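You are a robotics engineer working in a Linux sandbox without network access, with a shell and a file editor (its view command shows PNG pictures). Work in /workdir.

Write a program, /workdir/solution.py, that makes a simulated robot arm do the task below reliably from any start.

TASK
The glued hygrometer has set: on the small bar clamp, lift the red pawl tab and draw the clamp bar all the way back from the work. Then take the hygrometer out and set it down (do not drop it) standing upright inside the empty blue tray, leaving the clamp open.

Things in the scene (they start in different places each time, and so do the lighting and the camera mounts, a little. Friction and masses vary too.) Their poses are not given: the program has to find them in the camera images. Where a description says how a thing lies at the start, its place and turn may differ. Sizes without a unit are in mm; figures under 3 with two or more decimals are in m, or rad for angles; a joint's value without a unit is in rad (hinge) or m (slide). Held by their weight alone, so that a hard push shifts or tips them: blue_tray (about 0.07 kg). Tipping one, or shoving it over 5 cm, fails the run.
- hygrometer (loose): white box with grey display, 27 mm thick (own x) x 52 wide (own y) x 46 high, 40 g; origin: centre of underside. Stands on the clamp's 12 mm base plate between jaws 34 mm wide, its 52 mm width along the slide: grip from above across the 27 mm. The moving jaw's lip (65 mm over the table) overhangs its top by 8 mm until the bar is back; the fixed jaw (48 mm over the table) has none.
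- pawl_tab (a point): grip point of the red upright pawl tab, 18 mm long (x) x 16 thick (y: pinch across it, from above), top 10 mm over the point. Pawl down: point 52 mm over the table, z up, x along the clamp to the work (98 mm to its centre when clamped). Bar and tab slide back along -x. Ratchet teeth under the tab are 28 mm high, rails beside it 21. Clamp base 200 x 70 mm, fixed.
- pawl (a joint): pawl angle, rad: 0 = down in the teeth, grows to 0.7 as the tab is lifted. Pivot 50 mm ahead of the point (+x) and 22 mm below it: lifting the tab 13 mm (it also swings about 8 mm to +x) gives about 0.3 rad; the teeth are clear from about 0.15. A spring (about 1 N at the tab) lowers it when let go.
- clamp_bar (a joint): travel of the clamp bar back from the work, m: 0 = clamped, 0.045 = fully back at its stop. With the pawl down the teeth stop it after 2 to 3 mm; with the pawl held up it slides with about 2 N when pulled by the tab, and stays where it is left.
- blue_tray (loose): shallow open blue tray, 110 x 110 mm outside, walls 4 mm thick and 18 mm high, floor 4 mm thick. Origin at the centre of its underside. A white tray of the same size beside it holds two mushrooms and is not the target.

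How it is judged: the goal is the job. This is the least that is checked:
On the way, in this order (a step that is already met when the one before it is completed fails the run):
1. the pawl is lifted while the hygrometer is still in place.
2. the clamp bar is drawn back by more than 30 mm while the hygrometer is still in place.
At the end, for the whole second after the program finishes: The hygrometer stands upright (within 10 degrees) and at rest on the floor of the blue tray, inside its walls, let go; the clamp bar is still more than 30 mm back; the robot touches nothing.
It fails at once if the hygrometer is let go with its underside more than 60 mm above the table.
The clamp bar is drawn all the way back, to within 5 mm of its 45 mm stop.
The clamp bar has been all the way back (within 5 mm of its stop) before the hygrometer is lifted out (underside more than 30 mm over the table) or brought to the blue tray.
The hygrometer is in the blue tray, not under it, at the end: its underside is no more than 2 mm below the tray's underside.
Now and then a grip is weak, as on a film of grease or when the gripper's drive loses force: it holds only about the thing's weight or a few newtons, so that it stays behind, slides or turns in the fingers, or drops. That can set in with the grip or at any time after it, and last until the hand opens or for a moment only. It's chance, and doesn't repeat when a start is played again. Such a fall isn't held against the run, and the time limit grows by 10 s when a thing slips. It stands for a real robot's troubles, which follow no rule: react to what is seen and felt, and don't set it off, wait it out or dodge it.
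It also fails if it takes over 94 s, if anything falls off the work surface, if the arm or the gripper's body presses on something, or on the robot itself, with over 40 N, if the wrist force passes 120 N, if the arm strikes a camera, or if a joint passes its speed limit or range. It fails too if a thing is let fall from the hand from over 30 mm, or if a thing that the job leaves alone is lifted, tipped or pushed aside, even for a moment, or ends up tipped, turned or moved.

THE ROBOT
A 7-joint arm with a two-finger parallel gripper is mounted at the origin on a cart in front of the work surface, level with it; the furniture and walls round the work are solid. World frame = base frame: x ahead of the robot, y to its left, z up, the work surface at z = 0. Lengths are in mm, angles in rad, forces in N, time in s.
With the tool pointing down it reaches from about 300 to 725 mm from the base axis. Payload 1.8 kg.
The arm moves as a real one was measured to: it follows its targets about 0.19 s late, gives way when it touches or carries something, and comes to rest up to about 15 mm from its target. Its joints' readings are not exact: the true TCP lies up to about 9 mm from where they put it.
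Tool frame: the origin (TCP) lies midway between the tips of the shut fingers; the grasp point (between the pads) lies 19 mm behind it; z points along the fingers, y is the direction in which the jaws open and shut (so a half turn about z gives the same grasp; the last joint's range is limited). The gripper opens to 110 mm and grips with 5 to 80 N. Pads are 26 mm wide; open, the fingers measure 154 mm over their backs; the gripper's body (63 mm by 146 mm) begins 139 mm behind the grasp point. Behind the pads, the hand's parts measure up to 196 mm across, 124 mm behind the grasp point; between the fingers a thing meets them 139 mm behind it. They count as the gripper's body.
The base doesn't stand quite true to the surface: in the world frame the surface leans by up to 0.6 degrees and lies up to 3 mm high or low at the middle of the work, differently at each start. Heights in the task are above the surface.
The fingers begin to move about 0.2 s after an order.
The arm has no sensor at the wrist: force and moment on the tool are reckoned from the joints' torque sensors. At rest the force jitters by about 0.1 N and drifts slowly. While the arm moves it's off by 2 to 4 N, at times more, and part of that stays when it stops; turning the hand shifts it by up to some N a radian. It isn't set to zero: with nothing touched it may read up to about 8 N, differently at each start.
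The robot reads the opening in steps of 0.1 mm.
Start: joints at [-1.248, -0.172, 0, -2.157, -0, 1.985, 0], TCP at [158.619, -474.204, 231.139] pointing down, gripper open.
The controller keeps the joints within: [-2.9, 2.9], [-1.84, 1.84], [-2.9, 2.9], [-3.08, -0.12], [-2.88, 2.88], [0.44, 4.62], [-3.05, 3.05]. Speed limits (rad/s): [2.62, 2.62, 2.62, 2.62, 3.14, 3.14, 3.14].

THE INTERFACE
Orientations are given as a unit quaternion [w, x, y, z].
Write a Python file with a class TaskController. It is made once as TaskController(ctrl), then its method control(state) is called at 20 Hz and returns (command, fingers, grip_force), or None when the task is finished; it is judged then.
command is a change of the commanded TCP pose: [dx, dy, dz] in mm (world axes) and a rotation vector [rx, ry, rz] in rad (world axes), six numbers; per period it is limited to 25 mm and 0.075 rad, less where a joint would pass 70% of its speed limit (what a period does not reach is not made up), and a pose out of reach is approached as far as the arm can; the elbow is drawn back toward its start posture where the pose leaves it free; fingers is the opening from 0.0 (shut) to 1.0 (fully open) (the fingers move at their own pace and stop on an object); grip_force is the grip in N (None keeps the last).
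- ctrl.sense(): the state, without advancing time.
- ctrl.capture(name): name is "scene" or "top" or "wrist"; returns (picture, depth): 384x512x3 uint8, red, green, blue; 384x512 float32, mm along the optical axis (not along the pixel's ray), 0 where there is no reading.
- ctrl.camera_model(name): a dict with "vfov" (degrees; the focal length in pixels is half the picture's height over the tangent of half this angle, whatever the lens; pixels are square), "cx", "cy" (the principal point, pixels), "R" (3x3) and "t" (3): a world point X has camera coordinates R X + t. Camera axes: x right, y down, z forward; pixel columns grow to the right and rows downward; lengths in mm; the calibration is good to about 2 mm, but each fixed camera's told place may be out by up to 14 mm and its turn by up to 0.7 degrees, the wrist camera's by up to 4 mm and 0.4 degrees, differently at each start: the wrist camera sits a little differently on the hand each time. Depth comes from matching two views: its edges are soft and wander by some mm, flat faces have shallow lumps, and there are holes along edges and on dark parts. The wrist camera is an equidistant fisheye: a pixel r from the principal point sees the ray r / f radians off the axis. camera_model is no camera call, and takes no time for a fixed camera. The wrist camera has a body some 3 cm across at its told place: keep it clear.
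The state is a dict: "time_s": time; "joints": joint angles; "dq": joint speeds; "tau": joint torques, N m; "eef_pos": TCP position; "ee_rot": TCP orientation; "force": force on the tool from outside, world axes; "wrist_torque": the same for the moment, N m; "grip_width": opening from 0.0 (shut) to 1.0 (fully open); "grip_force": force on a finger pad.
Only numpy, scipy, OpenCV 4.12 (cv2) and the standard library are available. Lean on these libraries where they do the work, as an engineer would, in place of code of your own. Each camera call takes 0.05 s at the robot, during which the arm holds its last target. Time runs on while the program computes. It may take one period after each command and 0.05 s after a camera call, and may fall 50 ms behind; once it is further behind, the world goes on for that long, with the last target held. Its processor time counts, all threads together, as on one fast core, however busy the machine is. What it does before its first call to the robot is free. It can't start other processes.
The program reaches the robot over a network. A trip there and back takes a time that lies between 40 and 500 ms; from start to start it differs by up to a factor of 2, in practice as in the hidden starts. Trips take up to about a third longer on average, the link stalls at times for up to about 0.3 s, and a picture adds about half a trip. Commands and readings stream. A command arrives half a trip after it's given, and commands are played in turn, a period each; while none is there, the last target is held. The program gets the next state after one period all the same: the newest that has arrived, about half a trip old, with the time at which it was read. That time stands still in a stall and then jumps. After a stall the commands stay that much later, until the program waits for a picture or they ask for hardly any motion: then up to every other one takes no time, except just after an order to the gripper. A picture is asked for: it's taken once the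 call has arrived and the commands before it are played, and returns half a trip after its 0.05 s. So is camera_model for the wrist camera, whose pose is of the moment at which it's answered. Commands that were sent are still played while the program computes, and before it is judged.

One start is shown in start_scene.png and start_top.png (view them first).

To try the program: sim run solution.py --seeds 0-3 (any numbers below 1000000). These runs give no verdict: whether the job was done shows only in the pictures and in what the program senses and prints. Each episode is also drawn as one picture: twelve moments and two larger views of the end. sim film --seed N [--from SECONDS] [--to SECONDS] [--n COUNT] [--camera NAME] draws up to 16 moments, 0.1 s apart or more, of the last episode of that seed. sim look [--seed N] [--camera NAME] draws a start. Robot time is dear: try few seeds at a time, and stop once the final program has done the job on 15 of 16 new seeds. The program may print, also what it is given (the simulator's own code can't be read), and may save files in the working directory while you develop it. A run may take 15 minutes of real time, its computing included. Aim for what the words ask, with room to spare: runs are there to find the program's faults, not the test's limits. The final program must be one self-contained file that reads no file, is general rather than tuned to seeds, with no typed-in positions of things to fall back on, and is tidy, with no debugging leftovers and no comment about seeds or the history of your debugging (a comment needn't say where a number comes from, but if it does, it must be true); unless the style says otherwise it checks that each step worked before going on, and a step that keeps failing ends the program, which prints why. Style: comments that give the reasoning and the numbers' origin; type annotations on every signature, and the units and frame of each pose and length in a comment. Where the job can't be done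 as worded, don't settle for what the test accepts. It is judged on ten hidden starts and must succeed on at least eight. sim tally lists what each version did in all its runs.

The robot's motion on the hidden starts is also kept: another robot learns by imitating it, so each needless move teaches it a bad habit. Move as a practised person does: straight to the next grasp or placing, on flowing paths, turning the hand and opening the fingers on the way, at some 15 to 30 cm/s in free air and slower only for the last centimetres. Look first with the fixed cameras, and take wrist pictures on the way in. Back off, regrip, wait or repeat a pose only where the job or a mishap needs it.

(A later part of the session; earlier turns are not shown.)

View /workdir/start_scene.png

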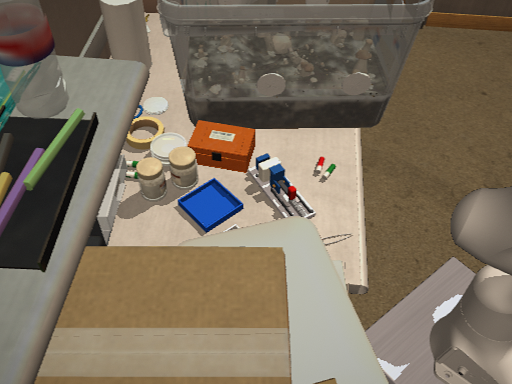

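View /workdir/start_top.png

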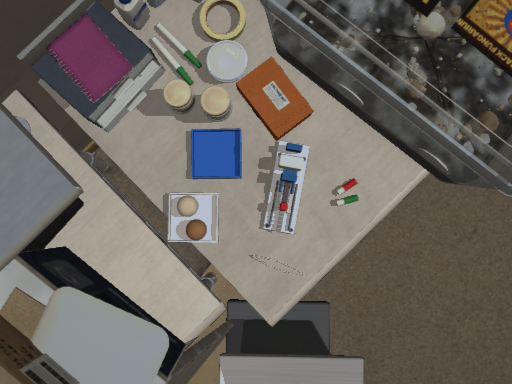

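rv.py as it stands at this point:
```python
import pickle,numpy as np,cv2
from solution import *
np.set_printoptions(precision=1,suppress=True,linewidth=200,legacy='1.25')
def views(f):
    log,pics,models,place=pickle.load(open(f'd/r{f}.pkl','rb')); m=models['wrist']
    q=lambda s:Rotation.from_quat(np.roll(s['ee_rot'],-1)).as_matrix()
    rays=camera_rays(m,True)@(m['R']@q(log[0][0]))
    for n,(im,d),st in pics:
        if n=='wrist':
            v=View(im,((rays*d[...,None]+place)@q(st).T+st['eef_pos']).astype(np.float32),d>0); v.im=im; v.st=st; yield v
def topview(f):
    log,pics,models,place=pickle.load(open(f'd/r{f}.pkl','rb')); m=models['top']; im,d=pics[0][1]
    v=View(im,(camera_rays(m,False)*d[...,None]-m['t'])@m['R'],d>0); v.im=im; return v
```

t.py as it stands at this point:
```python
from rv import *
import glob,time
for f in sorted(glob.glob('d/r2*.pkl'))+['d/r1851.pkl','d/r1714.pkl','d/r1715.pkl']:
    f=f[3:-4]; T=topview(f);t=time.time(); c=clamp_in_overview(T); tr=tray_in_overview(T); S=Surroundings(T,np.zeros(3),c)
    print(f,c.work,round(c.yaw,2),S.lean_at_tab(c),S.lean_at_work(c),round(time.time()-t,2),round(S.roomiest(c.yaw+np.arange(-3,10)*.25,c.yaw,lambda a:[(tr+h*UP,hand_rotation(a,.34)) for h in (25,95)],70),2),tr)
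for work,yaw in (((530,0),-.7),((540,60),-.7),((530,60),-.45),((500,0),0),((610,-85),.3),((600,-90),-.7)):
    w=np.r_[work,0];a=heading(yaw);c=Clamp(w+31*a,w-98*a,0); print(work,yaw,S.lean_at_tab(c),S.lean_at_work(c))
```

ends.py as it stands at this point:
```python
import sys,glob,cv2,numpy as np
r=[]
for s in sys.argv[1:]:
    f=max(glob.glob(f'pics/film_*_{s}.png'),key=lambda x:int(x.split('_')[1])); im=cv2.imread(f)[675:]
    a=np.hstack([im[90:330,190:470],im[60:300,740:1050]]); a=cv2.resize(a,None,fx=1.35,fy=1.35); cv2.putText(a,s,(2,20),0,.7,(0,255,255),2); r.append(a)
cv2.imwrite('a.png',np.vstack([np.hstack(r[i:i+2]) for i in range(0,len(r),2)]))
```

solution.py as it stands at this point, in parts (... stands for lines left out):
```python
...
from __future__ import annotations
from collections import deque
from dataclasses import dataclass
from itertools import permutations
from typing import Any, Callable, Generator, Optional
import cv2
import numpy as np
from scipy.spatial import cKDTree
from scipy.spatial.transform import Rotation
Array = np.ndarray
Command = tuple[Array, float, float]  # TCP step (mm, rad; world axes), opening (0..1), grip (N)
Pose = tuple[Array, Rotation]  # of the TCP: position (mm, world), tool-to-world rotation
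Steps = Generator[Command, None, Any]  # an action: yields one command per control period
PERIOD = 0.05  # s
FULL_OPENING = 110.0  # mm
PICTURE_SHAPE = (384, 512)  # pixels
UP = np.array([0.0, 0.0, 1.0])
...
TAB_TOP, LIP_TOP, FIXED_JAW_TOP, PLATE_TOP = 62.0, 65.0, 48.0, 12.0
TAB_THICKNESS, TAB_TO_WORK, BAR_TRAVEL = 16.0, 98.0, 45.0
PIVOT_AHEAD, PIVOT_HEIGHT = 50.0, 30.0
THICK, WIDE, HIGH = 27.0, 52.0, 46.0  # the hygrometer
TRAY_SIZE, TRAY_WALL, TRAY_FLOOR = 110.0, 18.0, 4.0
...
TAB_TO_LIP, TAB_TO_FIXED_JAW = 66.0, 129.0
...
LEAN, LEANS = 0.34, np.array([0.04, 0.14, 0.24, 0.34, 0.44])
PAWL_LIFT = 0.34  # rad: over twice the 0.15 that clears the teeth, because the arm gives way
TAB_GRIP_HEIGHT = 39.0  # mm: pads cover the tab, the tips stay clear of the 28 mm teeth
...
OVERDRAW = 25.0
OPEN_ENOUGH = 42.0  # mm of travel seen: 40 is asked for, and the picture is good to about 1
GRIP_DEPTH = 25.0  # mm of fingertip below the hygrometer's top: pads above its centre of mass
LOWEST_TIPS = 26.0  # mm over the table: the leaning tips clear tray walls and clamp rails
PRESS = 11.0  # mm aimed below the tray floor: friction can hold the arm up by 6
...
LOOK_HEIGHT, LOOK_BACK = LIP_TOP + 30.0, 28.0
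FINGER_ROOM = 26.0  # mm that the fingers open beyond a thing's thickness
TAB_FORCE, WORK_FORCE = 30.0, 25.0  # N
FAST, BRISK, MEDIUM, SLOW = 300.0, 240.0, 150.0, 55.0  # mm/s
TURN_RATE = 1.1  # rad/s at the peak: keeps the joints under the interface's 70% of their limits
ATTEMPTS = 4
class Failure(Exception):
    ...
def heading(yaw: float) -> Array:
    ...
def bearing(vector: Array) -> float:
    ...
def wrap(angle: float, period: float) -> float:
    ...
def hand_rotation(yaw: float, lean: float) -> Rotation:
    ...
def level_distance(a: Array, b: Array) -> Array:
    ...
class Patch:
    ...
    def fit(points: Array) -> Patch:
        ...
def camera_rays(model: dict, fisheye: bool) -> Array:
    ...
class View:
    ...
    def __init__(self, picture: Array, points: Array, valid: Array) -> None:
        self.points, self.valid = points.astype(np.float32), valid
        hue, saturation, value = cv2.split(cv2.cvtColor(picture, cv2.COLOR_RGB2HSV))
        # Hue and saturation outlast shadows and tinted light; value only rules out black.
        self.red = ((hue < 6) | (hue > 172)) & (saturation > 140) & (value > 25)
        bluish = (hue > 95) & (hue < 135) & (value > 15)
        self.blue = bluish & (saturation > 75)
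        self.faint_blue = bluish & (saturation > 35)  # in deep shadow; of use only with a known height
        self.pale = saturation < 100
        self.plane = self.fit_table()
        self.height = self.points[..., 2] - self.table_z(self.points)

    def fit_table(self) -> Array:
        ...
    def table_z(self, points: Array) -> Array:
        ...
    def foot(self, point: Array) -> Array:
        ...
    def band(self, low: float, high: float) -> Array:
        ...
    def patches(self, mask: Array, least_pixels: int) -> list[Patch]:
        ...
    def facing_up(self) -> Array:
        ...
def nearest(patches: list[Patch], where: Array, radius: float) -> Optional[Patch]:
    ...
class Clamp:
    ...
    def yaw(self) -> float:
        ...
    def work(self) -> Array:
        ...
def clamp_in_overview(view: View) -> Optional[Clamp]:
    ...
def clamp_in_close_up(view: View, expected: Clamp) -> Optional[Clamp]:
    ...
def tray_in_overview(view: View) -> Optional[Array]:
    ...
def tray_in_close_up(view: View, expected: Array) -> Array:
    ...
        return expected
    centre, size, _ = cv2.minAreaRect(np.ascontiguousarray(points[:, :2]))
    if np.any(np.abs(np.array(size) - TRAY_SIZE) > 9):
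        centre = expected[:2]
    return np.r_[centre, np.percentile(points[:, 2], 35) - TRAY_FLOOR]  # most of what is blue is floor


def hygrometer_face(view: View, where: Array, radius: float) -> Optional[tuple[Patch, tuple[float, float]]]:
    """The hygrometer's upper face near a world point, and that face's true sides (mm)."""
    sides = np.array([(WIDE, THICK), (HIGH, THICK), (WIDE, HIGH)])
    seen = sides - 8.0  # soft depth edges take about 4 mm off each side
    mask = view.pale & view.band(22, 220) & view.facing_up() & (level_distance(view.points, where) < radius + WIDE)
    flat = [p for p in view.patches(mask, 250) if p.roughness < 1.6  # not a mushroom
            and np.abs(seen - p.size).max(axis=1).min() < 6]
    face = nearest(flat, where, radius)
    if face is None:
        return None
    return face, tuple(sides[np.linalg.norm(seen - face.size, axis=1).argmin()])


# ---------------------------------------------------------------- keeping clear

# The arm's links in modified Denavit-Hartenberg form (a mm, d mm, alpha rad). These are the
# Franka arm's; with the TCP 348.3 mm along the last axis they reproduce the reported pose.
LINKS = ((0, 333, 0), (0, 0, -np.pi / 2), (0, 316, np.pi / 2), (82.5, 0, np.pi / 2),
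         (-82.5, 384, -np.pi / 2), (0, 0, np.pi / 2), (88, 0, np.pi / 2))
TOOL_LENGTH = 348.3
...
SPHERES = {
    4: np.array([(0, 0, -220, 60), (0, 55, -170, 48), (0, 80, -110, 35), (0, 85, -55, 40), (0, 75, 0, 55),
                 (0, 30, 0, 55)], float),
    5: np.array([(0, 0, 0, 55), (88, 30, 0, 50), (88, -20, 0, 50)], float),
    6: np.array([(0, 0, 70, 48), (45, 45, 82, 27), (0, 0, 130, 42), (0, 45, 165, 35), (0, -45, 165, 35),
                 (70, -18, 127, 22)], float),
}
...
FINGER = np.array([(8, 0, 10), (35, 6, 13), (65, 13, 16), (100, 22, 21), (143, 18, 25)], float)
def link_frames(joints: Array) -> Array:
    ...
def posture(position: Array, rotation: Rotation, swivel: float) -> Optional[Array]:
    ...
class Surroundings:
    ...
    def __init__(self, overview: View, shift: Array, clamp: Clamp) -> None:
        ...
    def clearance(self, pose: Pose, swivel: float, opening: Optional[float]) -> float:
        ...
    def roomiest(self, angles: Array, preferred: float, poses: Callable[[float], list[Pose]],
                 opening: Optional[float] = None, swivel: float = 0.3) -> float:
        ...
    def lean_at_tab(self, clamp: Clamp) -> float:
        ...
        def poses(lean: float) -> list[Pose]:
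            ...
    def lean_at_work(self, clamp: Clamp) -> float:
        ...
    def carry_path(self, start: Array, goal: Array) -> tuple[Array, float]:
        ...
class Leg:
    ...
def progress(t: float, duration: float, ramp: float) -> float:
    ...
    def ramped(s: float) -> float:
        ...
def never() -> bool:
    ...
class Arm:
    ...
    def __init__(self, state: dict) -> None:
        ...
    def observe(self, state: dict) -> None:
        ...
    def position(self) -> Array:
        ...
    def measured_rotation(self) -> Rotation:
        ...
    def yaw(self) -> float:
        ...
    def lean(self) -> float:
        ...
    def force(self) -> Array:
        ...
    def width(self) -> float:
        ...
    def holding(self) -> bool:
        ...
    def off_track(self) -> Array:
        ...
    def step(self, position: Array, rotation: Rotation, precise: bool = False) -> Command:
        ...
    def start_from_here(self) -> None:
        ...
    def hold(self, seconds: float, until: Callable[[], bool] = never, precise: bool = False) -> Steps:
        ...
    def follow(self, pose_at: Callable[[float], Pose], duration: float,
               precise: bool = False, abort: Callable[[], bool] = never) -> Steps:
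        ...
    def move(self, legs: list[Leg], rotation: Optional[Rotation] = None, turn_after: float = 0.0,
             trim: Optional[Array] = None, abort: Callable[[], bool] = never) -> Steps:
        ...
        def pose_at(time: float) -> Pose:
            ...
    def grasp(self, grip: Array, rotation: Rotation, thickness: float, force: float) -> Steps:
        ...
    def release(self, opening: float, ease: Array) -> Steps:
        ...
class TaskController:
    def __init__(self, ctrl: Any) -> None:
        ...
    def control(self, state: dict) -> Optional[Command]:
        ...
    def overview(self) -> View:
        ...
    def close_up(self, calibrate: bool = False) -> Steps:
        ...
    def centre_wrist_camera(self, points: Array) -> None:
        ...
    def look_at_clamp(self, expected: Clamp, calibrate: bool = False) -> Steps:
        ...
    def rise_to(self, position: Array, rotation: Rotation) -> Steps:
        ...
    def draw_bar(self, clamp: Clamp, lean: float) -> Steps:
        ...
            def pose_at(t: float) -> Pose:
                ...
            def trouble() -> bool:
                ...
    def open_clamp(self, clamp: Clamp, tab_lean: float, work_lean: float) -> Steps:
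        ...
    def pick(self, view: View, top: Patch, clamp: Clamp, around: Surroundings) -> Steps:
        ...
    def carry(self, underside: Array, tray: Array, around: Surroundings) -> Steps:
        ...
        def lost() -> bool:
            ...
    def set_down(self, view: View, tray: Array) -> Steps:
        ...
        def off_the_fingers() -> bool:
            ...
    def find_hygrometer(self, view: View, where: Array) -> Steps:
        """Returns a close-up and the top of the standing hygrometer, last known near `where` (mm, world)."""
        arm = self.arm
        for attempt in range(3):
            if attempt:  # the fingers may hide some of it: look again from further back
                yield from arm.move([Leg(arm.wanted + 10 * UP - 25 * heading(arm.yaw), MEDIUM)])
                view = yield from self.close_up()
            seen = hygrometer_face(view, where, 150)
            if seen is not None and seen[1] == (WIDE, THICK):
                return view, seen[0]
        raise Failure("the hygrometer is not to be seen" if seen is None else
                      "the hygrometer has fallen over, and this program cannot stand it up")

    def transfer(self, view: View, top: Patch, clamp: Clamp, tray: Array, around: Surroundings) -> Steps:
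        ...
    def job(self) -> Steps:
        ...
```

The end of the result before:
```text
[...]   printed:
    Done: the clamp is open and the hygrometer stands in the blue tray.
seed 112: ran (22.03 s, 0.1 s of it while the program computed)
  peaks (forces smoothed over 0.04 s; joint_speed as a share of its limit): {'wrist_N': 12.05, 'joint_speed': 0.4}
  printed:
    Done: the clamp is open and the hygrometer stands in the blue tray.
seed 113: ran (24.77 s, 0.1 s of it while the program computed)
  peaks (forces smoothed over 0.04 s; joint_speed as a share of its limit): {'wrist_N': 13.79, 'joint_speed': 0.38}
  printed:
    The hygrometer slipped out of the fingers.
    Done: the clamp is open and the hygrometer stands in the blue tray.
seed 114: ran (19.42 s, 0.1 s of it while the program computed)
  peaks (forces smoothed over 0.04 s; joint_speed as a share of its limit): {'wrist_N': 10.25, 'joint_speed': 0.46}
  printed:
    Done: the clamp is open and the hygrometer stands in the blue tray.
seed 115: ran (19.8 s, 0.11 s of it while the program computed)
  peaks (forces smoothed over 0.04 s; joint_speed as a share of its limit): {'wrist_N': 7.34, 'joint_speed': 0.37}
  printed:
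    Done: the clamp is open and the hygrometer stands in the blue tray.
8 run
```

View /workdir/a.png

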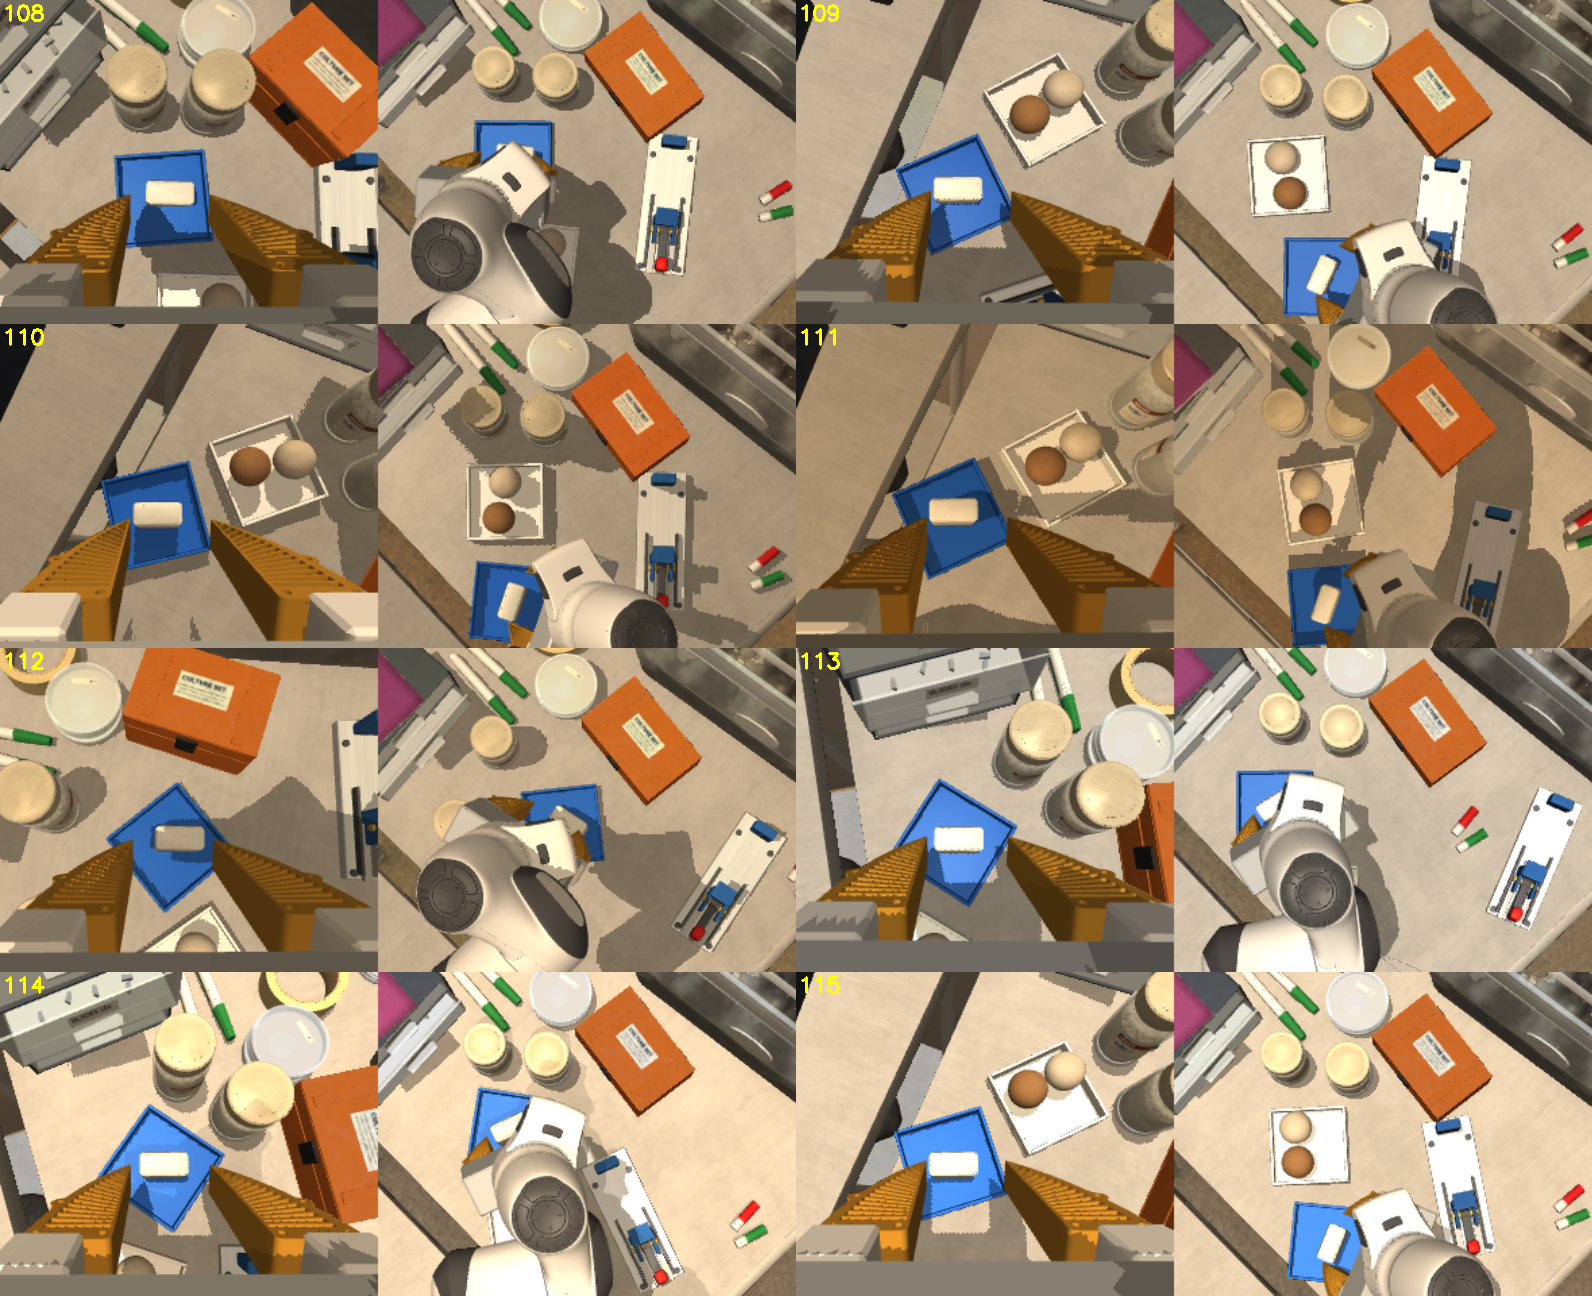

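```bash
cd /workdir; sim film --seed 113 --from 11.5 --to 19 --n 12 --camera wrist; sim film --seed 112 --from 14 --to 22 --n 12 --camera scene; sim look --seed 112 --camera top; sim look --seed 102 --camera top; python3 - <<'E'
import cv2,glob
im=cv2.imread(glob.glob('pics/film_*_111.png')[0])[675:]; h=cv2.cvtColor(im,cv2.COLOR_BGR2HSV); print(h[224:234:3,295:320:6].tolist())
E
sim tally | tail -8
```

```text
picture: /workdir/pics/part_0_113.png
picture: /workdir/pics/part_1_112.png
picture: /workdir/pics/look_25.png
picture: /workdir/pics/look_26.png
[[[17, 91, 239], [18, 91, 231], [17, 89, 228], [18, 90, 224], [18, 91, 216]], [[17, 89, 247], [18, 90, 240], [17, 90, 236], [18, 92, 233], [18, 91, 230]], [[18, 90, 251], [18, 90, 248], [18, 91, 245], [18, 90, 241], [18, 90, 238]], [[18, 89, 254], [18, 90, 255], [18, 90, 249], [17, 90, 248], [18, 91, 243]]]
version 6, dev.py: 6 runs, on seeds 10-15; peak wrist force 17 N, highest fall 0 mm, largest shift of a thing to be left alone 0 mm
version 7, dev.py: 6 runs, on seeds 10,14-15,20,25-26; peak wrist force 15 N, highest fall 0 mm, largest shift of a thing to be left alone 0 mm
version 8, dev.py: 1 runs, on seeds 17; peak wrist force 12 N, highest fall 0 mm, largest shift of a thing to be left alone 0 mm
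version 9, dev.py: 1 runs, on seeds 18; peak wrist force 14 N, highest fall 34 mm, largest shift of a thing to be left alone 0 mm
version 10, dev.py: 1 runs, on seeds 21; peak wrist force 10 N, highest fall 31 mm, largest shift of a thing to be left alone 0 mm
version 11, dev.py: 1 runs, on seeds 18; peak wrist force 9 N, highest fall 0 mm, largest shift of a thing to be left alone 0 mm
version 12, dev.py: 1 runs, on seeds 11; peak wrist force 13 N, highest fall 18 mm, largest shift of a thing to be left alone 0 mm
version 13, solution.py as it stands: 16 runs, on seeds 100-115; peak wrist force 15 N, highest fall 0 mm, largest shift of a thing to be left alone 0 mm
```

View /workdir/pics/part_0_113.png

View /workdir/pics/part_1_112.png

```bash
cd /workdir; sim tally
```

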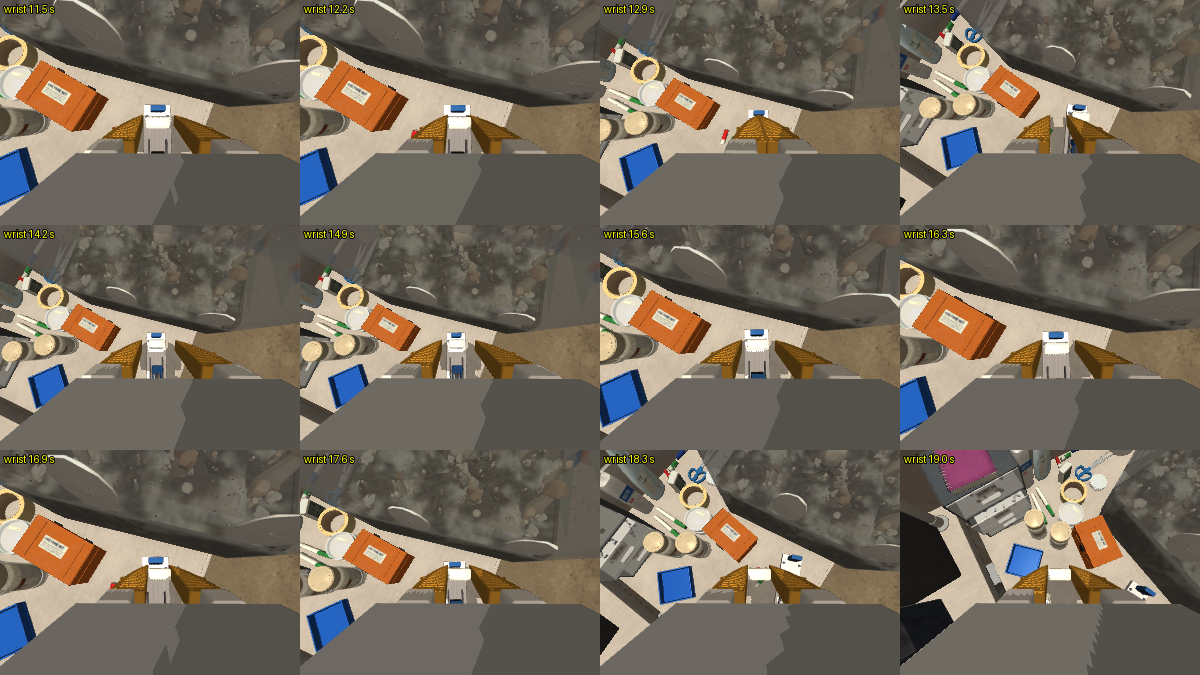

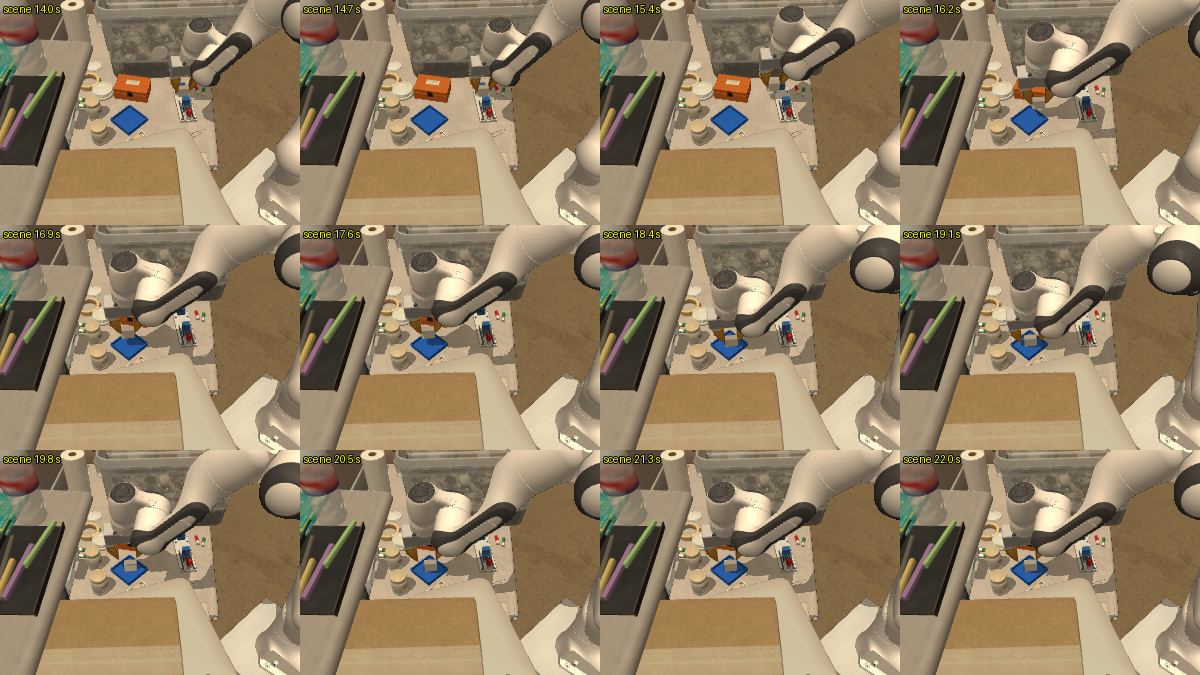

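```text
versions 1-1: 6 runs
version 2, probe.py: 2 runs, on seeds 0-1; peak wrist force 1 N, highest fall 0 mm, largest shift of a thing to be left alone 0 mm
version 3, dev.py: 2 runs, on seeds 0-1; peak wrist force 6 N, highest fall 0 mm, largest shift of a thing to be left alone 0 mm
version 4, dev.py: 3 runs, on seeds 2-4; peak wrist force 13 N, highest fall 14 mm, largest shift of a thing to be left alone 0 mm
version 5, dev.py: 3 runs, on seeds 2-3,16; peak wrist force 14 N, highest fall 0 mm, largest shift of a thing to be left alone 0 mm
version 6, dev.py: 6 runs, on seeds 10-15; peak wrist force 17 N, highest fall 0 mm, largest shift of a thing to be left alone 0 mm
version 7, dev.py: 6 runs, on seeds 10,14-15,20,25-26; peak wrist force 15 N, highest fall 0 mm, largest shift of a thing to be left alone 0 mm
version 8, dev.py: 1 runs, on seeds 17; peak wrist force 12 N, highest fall 0 mm, largest shift of a thing to be left alone 0 mm
version 9, dev.py: 1 runs, on seeds 18; peak wrist force 14 N, highest fall 34 mm, largest shift of a thing to be left alone 0 mm
version 10, dev.py: 1 runs, on seeds 21; peak wrist force 10 N, highest fall 31 mm, largest shift of a thing to be left alone 0 mm
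version 11, dev.py: 1 runs, on seeds 18; peak wrist force 9 N, highest fall 0 mm, largest shift of a thing to be left alone 0 mm
version 12, dev.py: 1 runs, on seeds 11; peak wrist force 13 N, highest fall 18 mm, largest shift of a thing to be left alone 0 mm
version 13, solution.py as it stands: 16 runs, on seeds 100-115; peak wrist force 15 N, highest fall 0 mm, largest shift of a thing to be left alone 0 mm
```

```bash
cd /workdir; cat > t.py <<'E'
from rv import *
import glob
n=0;worst=0;diff=0
for f in sorted(glob.glob('d/r*.pkl')):
    for v in views(f[3:-4]):
        a=hygrometer_face(v,v.st['eef_pos'],150)
        v.pale=(cv2.cvtColor(v.im,cv2.COLOR_RGB2HSV)[...,1]<135)&~v.blue
        b=hygrometer_face(v,v.st['eef_pos'],150); n+=1
        if (a is None)!=(b is None) or (a and a[1]!=b[1]): diff+=1; print(f,a,b)
        elif a: worst=max(worst,np.linalg.norm(a[0].centre-b[0].centre))
print(n,diff,worst)
E
python3 t.py
sed -i 's/self.pale = saturation < 100/self.pale = (saturation < 135) \& ~self.blue  # white reaches 90 in warm light/' solution.py; grep -n "self.pale =" solution.py
(sim run solution.py --seeds 111; sim run solution.py --seeds 116-118) | grep -v drawn; python3 ends.py 111 116 117 118; sim tally | tail -1; grep -n -i -E "seed|open\(|debug" solution.py
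```

View /workdir/a.png

```text
d/r2156.pkl None (Patch(centre=array([600.2, -43.3,  58.3]), size=array([44.5, 24.7]), yaw=1.5579503587854384, normal=array([0., 0., 1.]), roughness=0.8972038600056094), (52.0, 27.0))
d/r2243.pkl (Patch(centre=array([604.1, -59.8,  65.5]), size=array([42.6, 24. ]), yaw=-2.0462935662063026, normal=array([-0.,  0.,  1.]), roughness=0.8331276545361406), (52.0, 27.0)) (Patch(centre=array([552.2, -34.1,  43.7]), size=array([38.3, 13.3]), yaw=2.657640327168396, normal=array([-0.1, -0. ,  1. ]), roughness=1.27278189730512), (46.0, 27.0))
100 2 63.68628816510899
141:        self.pale = (saturation < 135) & ~self.blue  # white reaches 90 in warm light
seed 111: ran (20.42 s)
  peaks (forces smoothed over 0.04 s; joint_speed as a share of its limit): {'wrist_N': 12.61, 'joint_speed': 0.44}
  printed:
    Done: the clamp is open and the hygrometer stands in the blue tray.
1 run
seed 116: ran (20.27 s)
  peaks (forces smoothed over 0.04 s; joint_speed as a share of its limit): {'wrist_N': 12.05, 'joint_speed': 0.39}
  printed:
    Done: the clamp is open and the hygrometer stands in the blue tray.
seed 117: ran (21.61 s, 0.05 s of it while the program computed)
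  peaks (forces smoothed over 0.04 s; joint_speed as a share of its limit): {'wrist_N': 9.88, 'joint_speed': 0.37}
  printed:
    Done: the clamp is open and the hygrometer stands in the blue tray.
seed 118: ran (20.47 s, 0.1 s of it while the program computed)
  peaks (forces smoothed over 0.04 s; joint_speed as a share of its limit): {'wrist_N': 9.48, 'joint_speed': 0.36}
  printed:
    Done: the clamp is open and the hygrometer stands in the blue tray.
3 run
version 14, solution.py as it stands: 4 runs, on seeds 111,116-118; peak wrist force 13 N, highest fall 0 mm, largest shift of a thing to be left alone 0 mm
```

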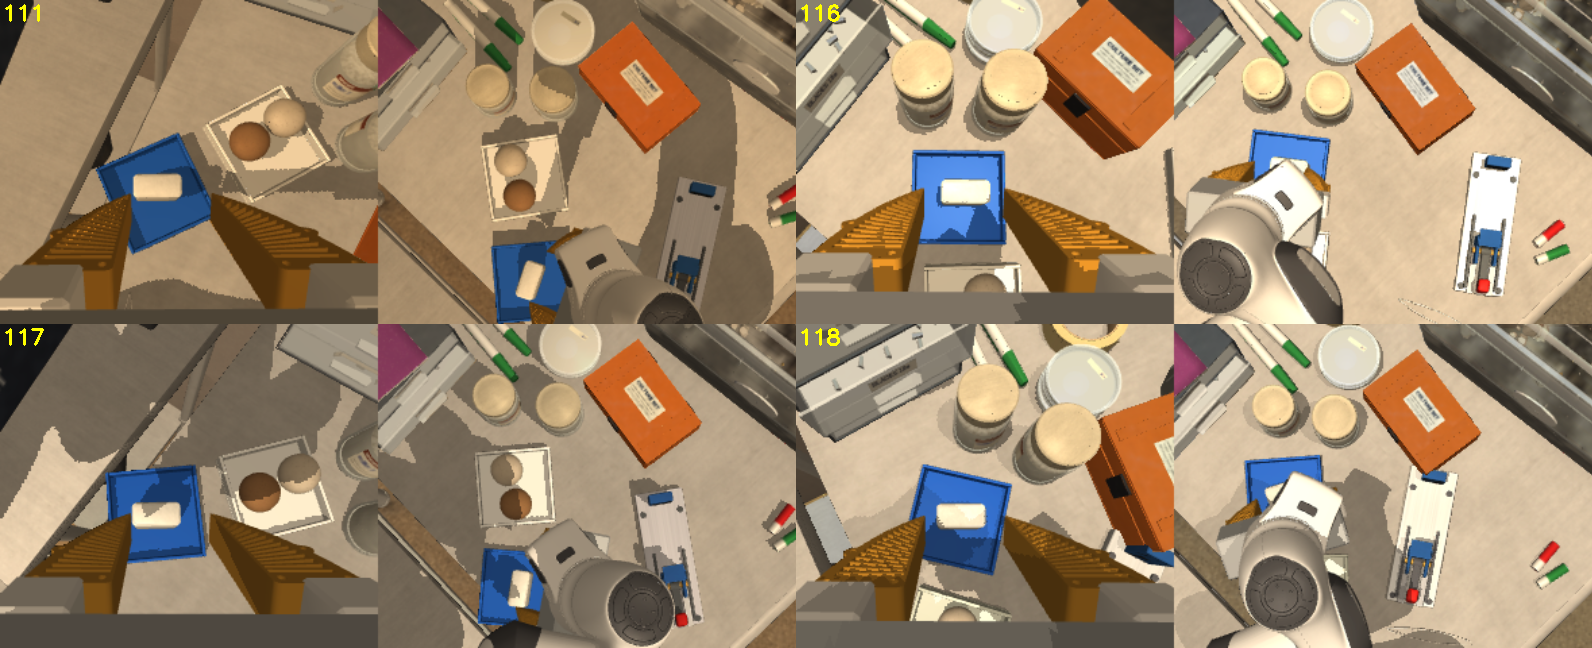

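```bash
cd /workdir; cat > t.py <<'E'
from rv import *
import glob
real=[]
for f in sorted(glob.glob('d/r*.pkl')):
    for i,v in enumerate(views(f[3:-4])):
        m=v.pale&v.band(22,220)&v.facing_up()&(level_distance(v.points,v.st['eef_pos'])<200)
        for p in v.patches(m,250):
            if p.roughness<1.6 and np.abs(np.array([(44,19),(38,19),(44,38)])-p.size).max(1).min()<6:
                h=p.centre[2]-v.table_z(p.centre)
                if h<43 or p.size[1]<17 or p.size[0]<42: print(f,i,p.size,round(h,1),round(p.roughness,2))
                else: real.append(np.r_[p.size,h])
print(len(real),np.min(real,0),np.max(real,0))
E
python3 t.py
```

```text
d/r1262.pkl 0 [39.3 13.6] 36.0 1.17
d/r1714.pkl 0 [42.6 14.4] 36.3 0.93
d/r1714.pkl 3 [39.6 19.6] 47.6 0.7
d/r1715.pkl 3 [37.8 18.7] 47.6 0.71
d/r1850.pkl 3 [48.7 21.8] 36.8 0.66
d/r1852.pkl 0 [41.4 13.8] 35.9 1.33
d/r1852.pkl 2 [36.4 18.5] 39.0 0.68
d/r1881.pkl 6 [39.9 17. ] 59.8 1.49
d/r2102.pkl 2 [37.3 18.9] 38.8 0.73
d/r2243.pkl 0 [38.3 13.3] 36.0 1.27
d/r2265.pkl 3 [41.8 17. ] 56.0 1.29
d/r2265.pkl 6 [33.2 24. ] 42.3 1.58
d/r2289.pkl 0 [41.4 13.6] 36.2 1.21
d/r2391.pkl 5 [32.6 21.5] 42.3 1.47
d/r2413.pkl 5 [43.9 20.9] 37.0 0.66
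100 [42.1 17.  45.2] [ 47.8  24.7 146.8]
```

```bash
cd /workdir; cp solution.py prev.py; python3 - <<'E'
s=open('solution.py').read()
i=s.index("def hygrometer_face"); j=s.index("# ---------------------------------------------------------------- keeping")
s=s[:i]+'''def hygrometer_face(view: View, where: Array, radius: float) -> Optional[tuple[Patch, bool]]:
    """The hygrometer's upper face within `radius` (mm) of a world point, and whether it is the top."""
    # Long side, short side and height (mm) of the box: standing, on its side, on its face.
    stances = np.array([(WIDE, THICK, HIGH), (HIGH, THICK, WIDE), (WIDE, HIGH, THICK)])
    seen = stances[:, :2] - 8.0  # soft depth edges take about 4 mm off each side
    mask = view.pale & view.band(22, 220) & view.facing_up() & (level_distance(view.points, where) < radius + WIDE)
    tops, others = [], []
    for patch in view.patches(mask, 250):
        stance = np.linalg.norm(seen - patch.size, axis=1).argmin()
        # Flatness tells it from a mushroom, and its height from the pawl's lever.
        if (np.abs(seen[stance] - patch.size).max() < 6 and patch.roughness < 1.6
                and patch.centre[2] - view.table_z(patch.centre) > stances[stance, 2] - 4):
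            (others if stance else tops).append(patch)
    top = nearest(tops, where, radius)
    face = top or nearest(others, where, radius)
    return None if face is None else (face, top is not None)


'''+s[j:]
assert s.count("seen[1] == (WIDE, THICK)")==1
s=s.replace("seen[1] == (WIDE, THICK)","seen[1]")
open('solution.py','w').write(s)
E
cat > t.py <<'E'
from rv import *
import glob,prev
n=0
for f in sorted(glob.glob('d/r*.pkl')):
    for i,v in enumerate(views(f[3:-4])):
        a=prev.hygrometer_face(v,v.st['eef_pos'],150); b=hygrometer_face(v,v.st['eef_pos'],150); n+=1
        d=lambda r:r and (r[0].size,round(r[0].centre[2]-v.table_z(r[0].centre),1),r[1])
        if not(a and b and b[1] and np.allclose(a[0].centre,b[0].centre)): print(f,i,d(a),'->',d(b))
print(n)
E
python3 t.py; sim run solution.py --seeds 200-207 | grep -v drawn
```

```text
d/r1262.pkl 0 (array([39.3, 13.6]), 36.0, (46.0, 27.0)) -> (array([43.1, 23. ]), 57.2, True)
d/r1714.pkl 0 (array([42.6, 14.4]), 36.3, (52.0, 27.0)) -> (array([44.3, 24. ]), 57.3, True)
d/r1714.pkl 3 (array([39.6, 19.6]), 47.6, (46.0, 27.0)) -> None
d/r1715.pkl 3 (array([37.8, 18.7]), 47.6, (46.0, 27.0)) -> None
d/r1852.pkl 0 (array([41.4, 13.8]), 35.9, (52.0, 27.0)) -> (array([44.4, 21.7]), 56.8, True)
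d/r2136.pkl 0 None -> None
d/r2243.pkl 0 (array([38.3, 13.3]), 36.0, (46.0, 27.0)) -> (array([42.6, 24. ]), 57.2, True)
d/r2289.pkl 0 (array([41.4, 13.6]), 36.2, (52.0, 27.0)) -> (array([42.9, 23.3]), 57.4, True)
100
seed 200: ran (22.49 s, 0.1 s of it while the program computed)
  peaks (forces smoothed over 0.04 s; joint_speed as a share of its limit): {'wrist_N': 9.72, 'joint_speed': 0.48}
  printed:
    Done: the clamp is open and the hygrometer stands in the blue tray.
seed 201: ran (21.88 s)
  peaks (forces smoothed over 0.04 s; joint_speed as a share of its limit): {'wrist_N': 7.34, 'joint_speed': 0.39}
  printed:
    Done: the clamp is open and the hygrometer stands in the blue tray.
seed 202: ran (19.18 s, 0.05 s of it while the program computed)
  peaks (forces smoothed over 0.04 s; joint_speed as a share of its limit): {'wrist_N': 7.5, 'joint_speed': 0.42}
  printed:
    Done: the clamp is open and the hygrometer stands in the blue tray.
seed 203: ran (20.26 s, 0.11 s of it while the program computed)
  peaks (forces smoothed over 0.04 s; joint_speed as a share of its limit): {'wrist_N': 9.05, 'joint_speed': 0.34}
  printed:
    Done: the clamp is open and the hygrometer stands in the blue tray.
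seed 204: ran (18.81 s, 0.05 s of it while the program computed)
  peaks (forces smoothed over 0.04 s; joint_speed as a share of its limit): {'wrist_N': 12.35, 'joint_speed': 0.37}
  printed:
    Done: the clamp is open and the hygrometer stands in the blue tray.
seed 205: ran (21.02 s)
  peaks (forces smoothed over 0.04 s; joint_speed as a share of its limit): {'wrist_N': 12.0, 'joint_speed': 0.39}
  printed:
    Done: the clamp is open and the hygrometer stands in the blue tray.
seed 206: ran (18.93 s)
  peaks (forces smoothed over 0.04 s; joint_speed as a share of its limit): {'wrist_N': 10.29, 'joint_speed': 0.37}
  printed:
    Done: the clamp is open and the hygrometer stands in the blue tray.
seed 207: ran (19.0 s, 0.05 s of it while the program computed)
  peaks (forces smoothed over 0.04 s; joint_speed as a share of its limit): {'wrist_N': 11.84, 'joint_speed': 0.34}
  printed:
    Done: the clamp is open and the hygrometer stands in the blue tray.
8 run
```

```bash
cd /workdir; sim run solution.py --seeds 208-215 | grep -v drawn; sim tally | tail -1; python3 ends.py $(seq 200 207); cp a.png b.png; python3 ends.py $(seq 208 215); awk 'length>120' solution.py; wc -l solution.py
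```

View /workdir/b.png

View /workdir/a.png

```text
seed 208: ran (20.51 s, 0.05 s of it while the program computed)
  peaks (forces smoothed over 0.04 s; joint_speed as a share of its limit): {'wrist_N': 14.65, 'joint_speed': 0.45}
  printed:
    Done: the clamp is open and the hygrometer stands in the blue tray.
seed 209: ran (19.57 s)
  peaks (forces smoothed over 0.04 s; joint_speed as a share of its limit): {'wrist_N': 13.73, 'joint_speed': 0.47}
  printed:
    Done: the clamp is open and the hygrometer stands in the blue tray.
seed 210: ran (19.54 s, 0.1 s of it while the program computed)
  peaks (forces smoothed over 0.04 s; joint_speed as a share of its limit): {'wrist_N': 9.03, 'joint_speed': 0.43}
  printed:
    Done: the clamp is open and the hygrometer stands in the blue tray.
seed 211: ran (22.22 s, 0.05 s of it while the program computed)
  peaks (forces smoothed over 0.04 s; joint_speed as a share of its limit): {'wrist_N': 12.68, 'joint_speed': 0.47}
  printed:
    Done: the clamp is open and the hygrometer stands in the blue tray.
seed 212: ran (21.08 s, 0.05 s of it while the program computed)
  peaks (forces smoothed over 0.04 s; joint_speed as a share of its limit): {'wrist_N': 12.66, 'joint_speed': 0.4}
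  printed:
    Done: the clamp is open and the hygrometer stands in the blue tray.
seed 213: ran (20.41 s)
  peaks (forces smoothed over 0.04 s; joint_speed as a share of its limit): {'wrist_N': 8.1, 'joint_speed': 0.39}
  printed:
    Done: the clamp is open and the hygrometer stands in the blue tray.
seed 214: ran (21.39 s)
  peaks (forces smoothed over 0.04 s; joint_speed as a share of its limit): {'wrist_N': 9.5, 'joint_speed': 0.36}
  printed:
    Done: the clamp is open and the hygrometer stands in the blue tray.
seed 215: ran (21.07 s, 0.05 s of it while the program computed)
  peaks (forces smoothed over 0.04 s; joint_speed as a share of its limit): {'wrist_N': 11.29, 'joint_speed': 0.44}
  printed:
    Done: the clamp is open and the hygrometer stands in the blue tray.
8 run
version 15, solution.py as it stands: 16 runs, on seeds 200-215; peak wrist force 15 N, highest fall 0 mm, largest shift of a thing to be left alone 0 mm
835 solution.py
```

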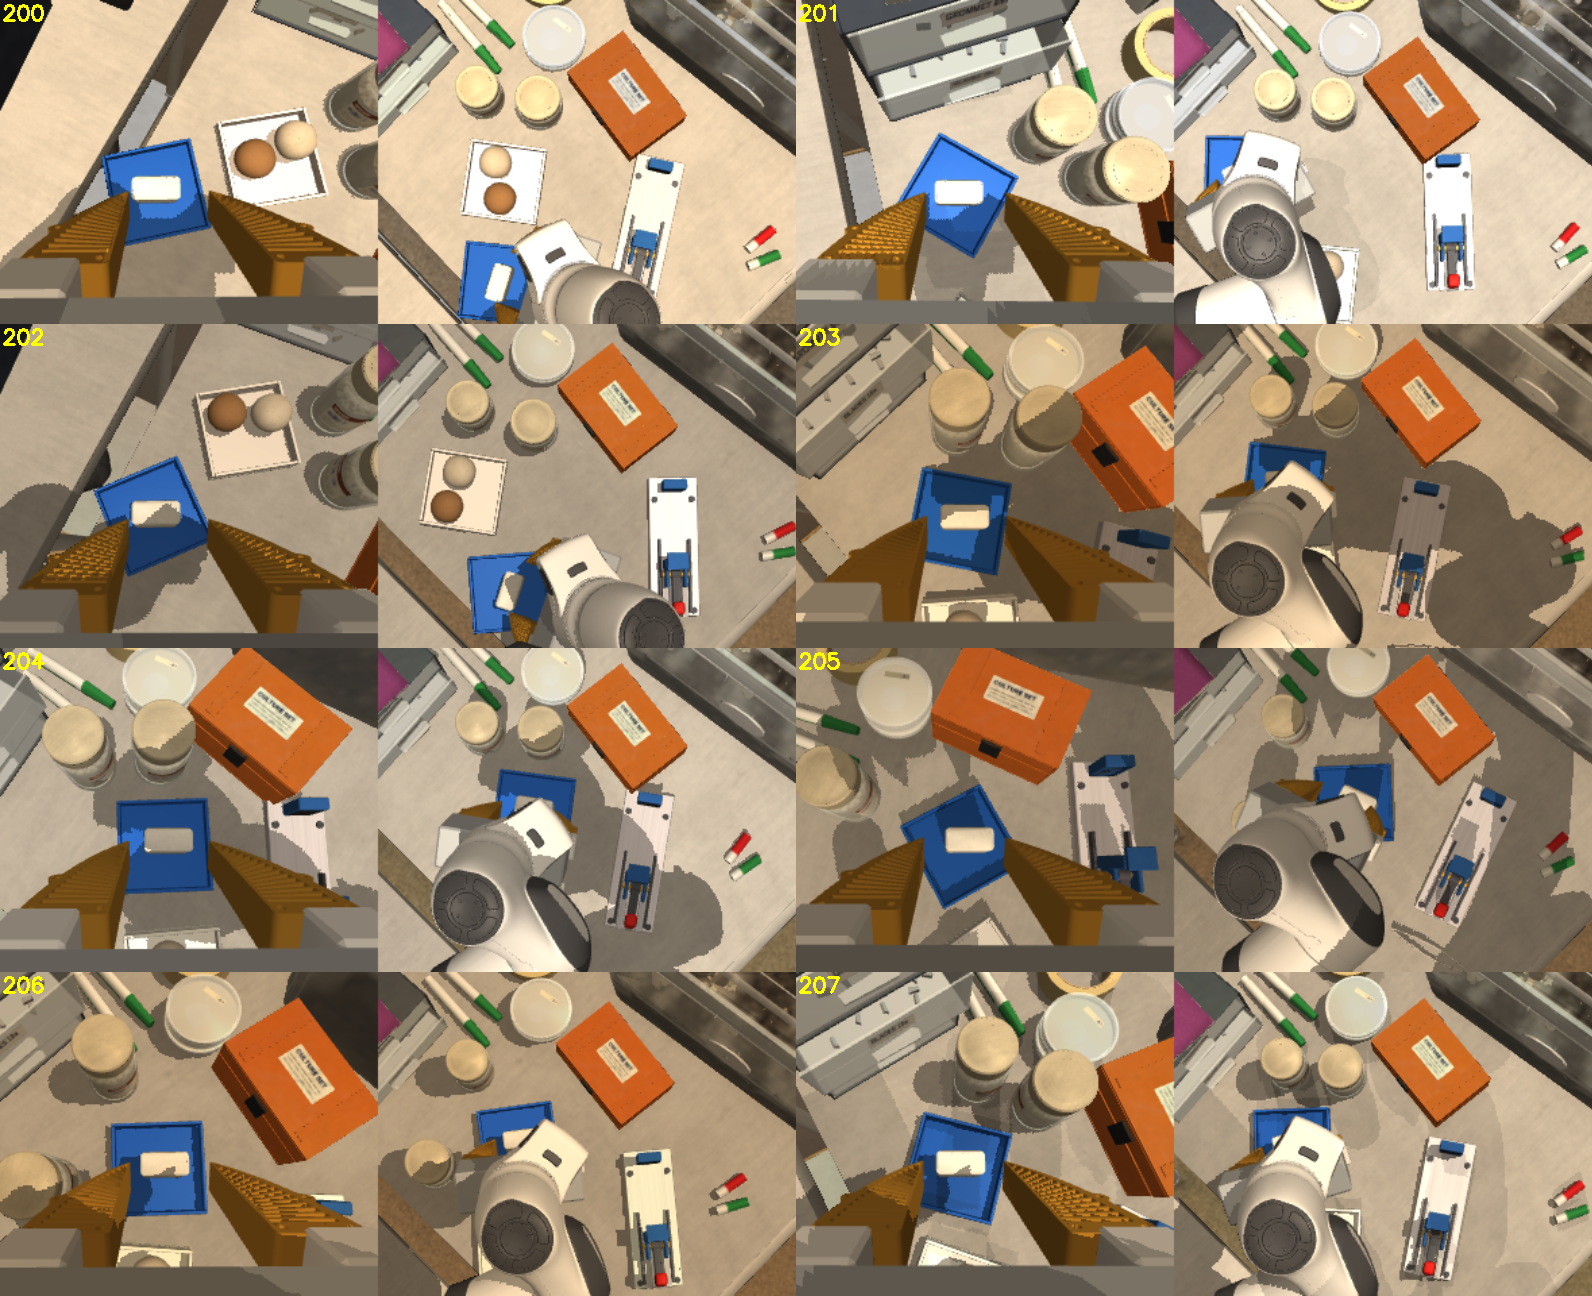

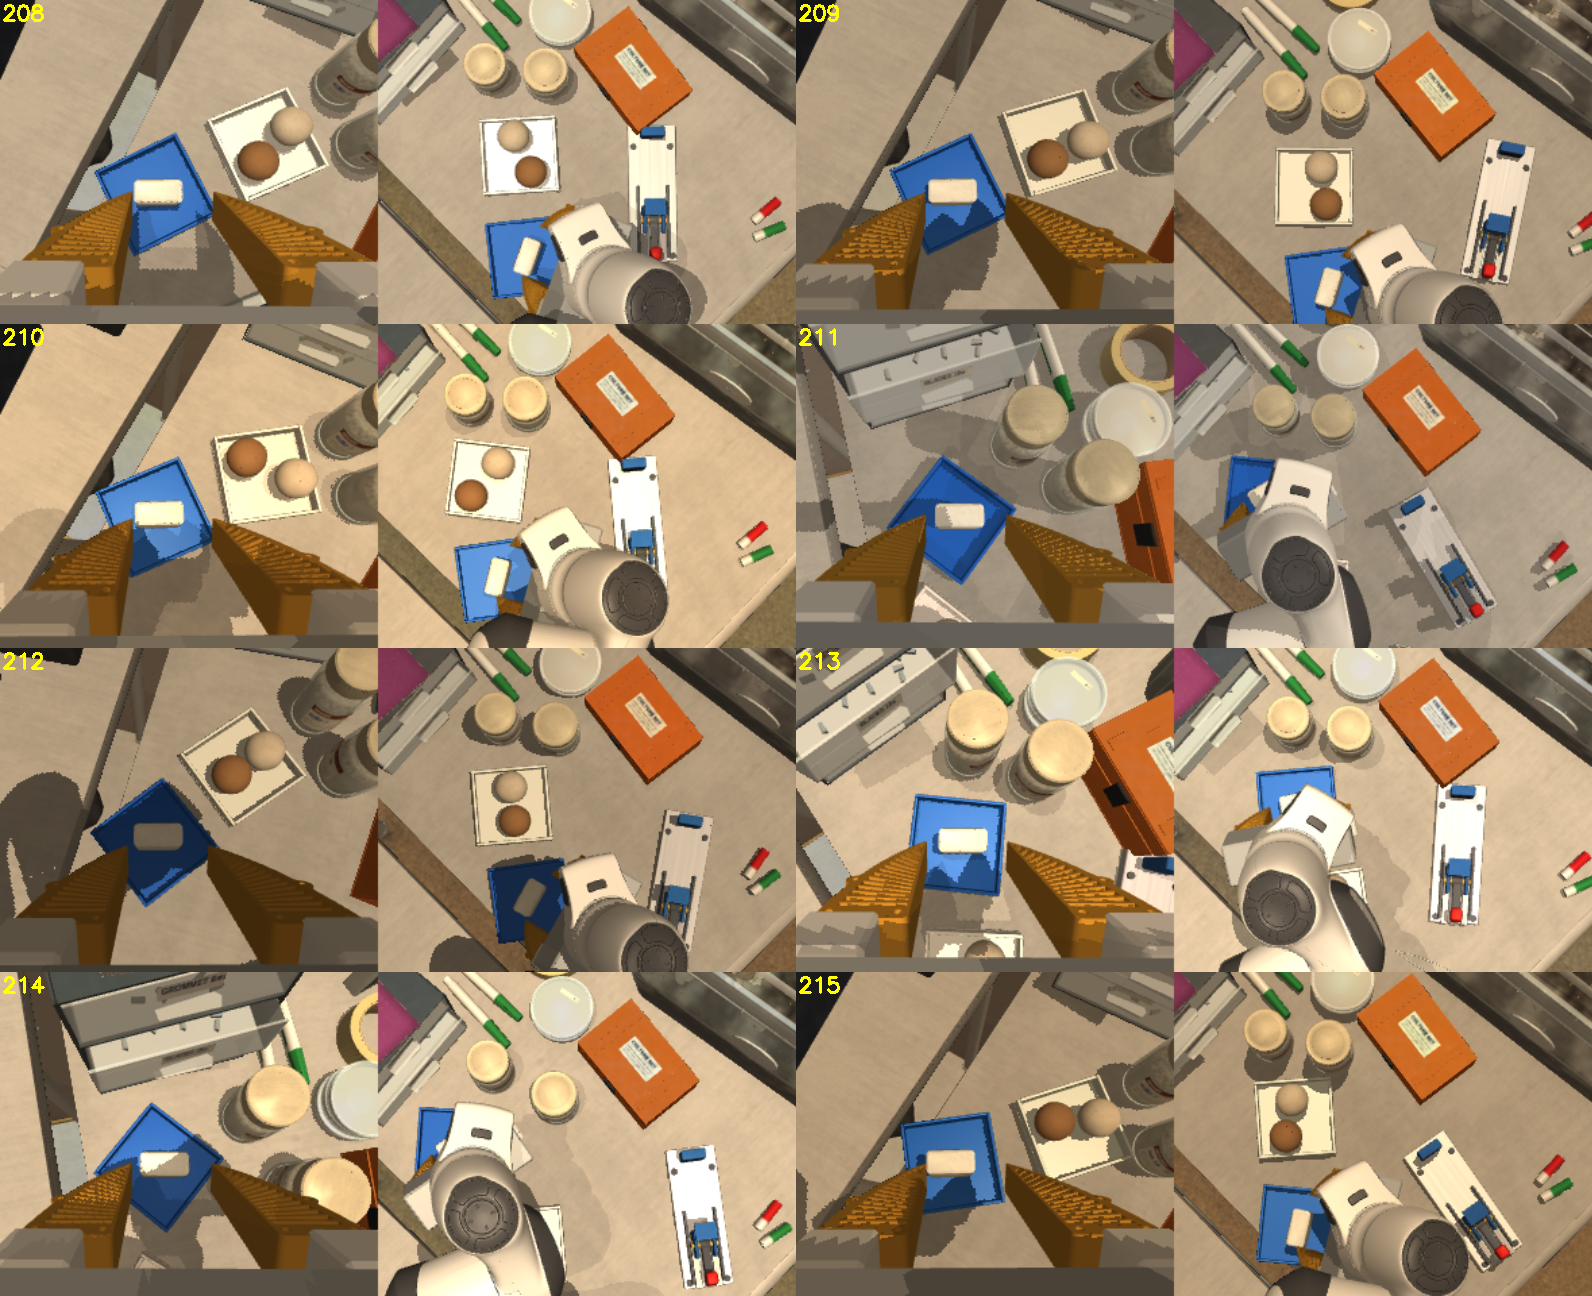

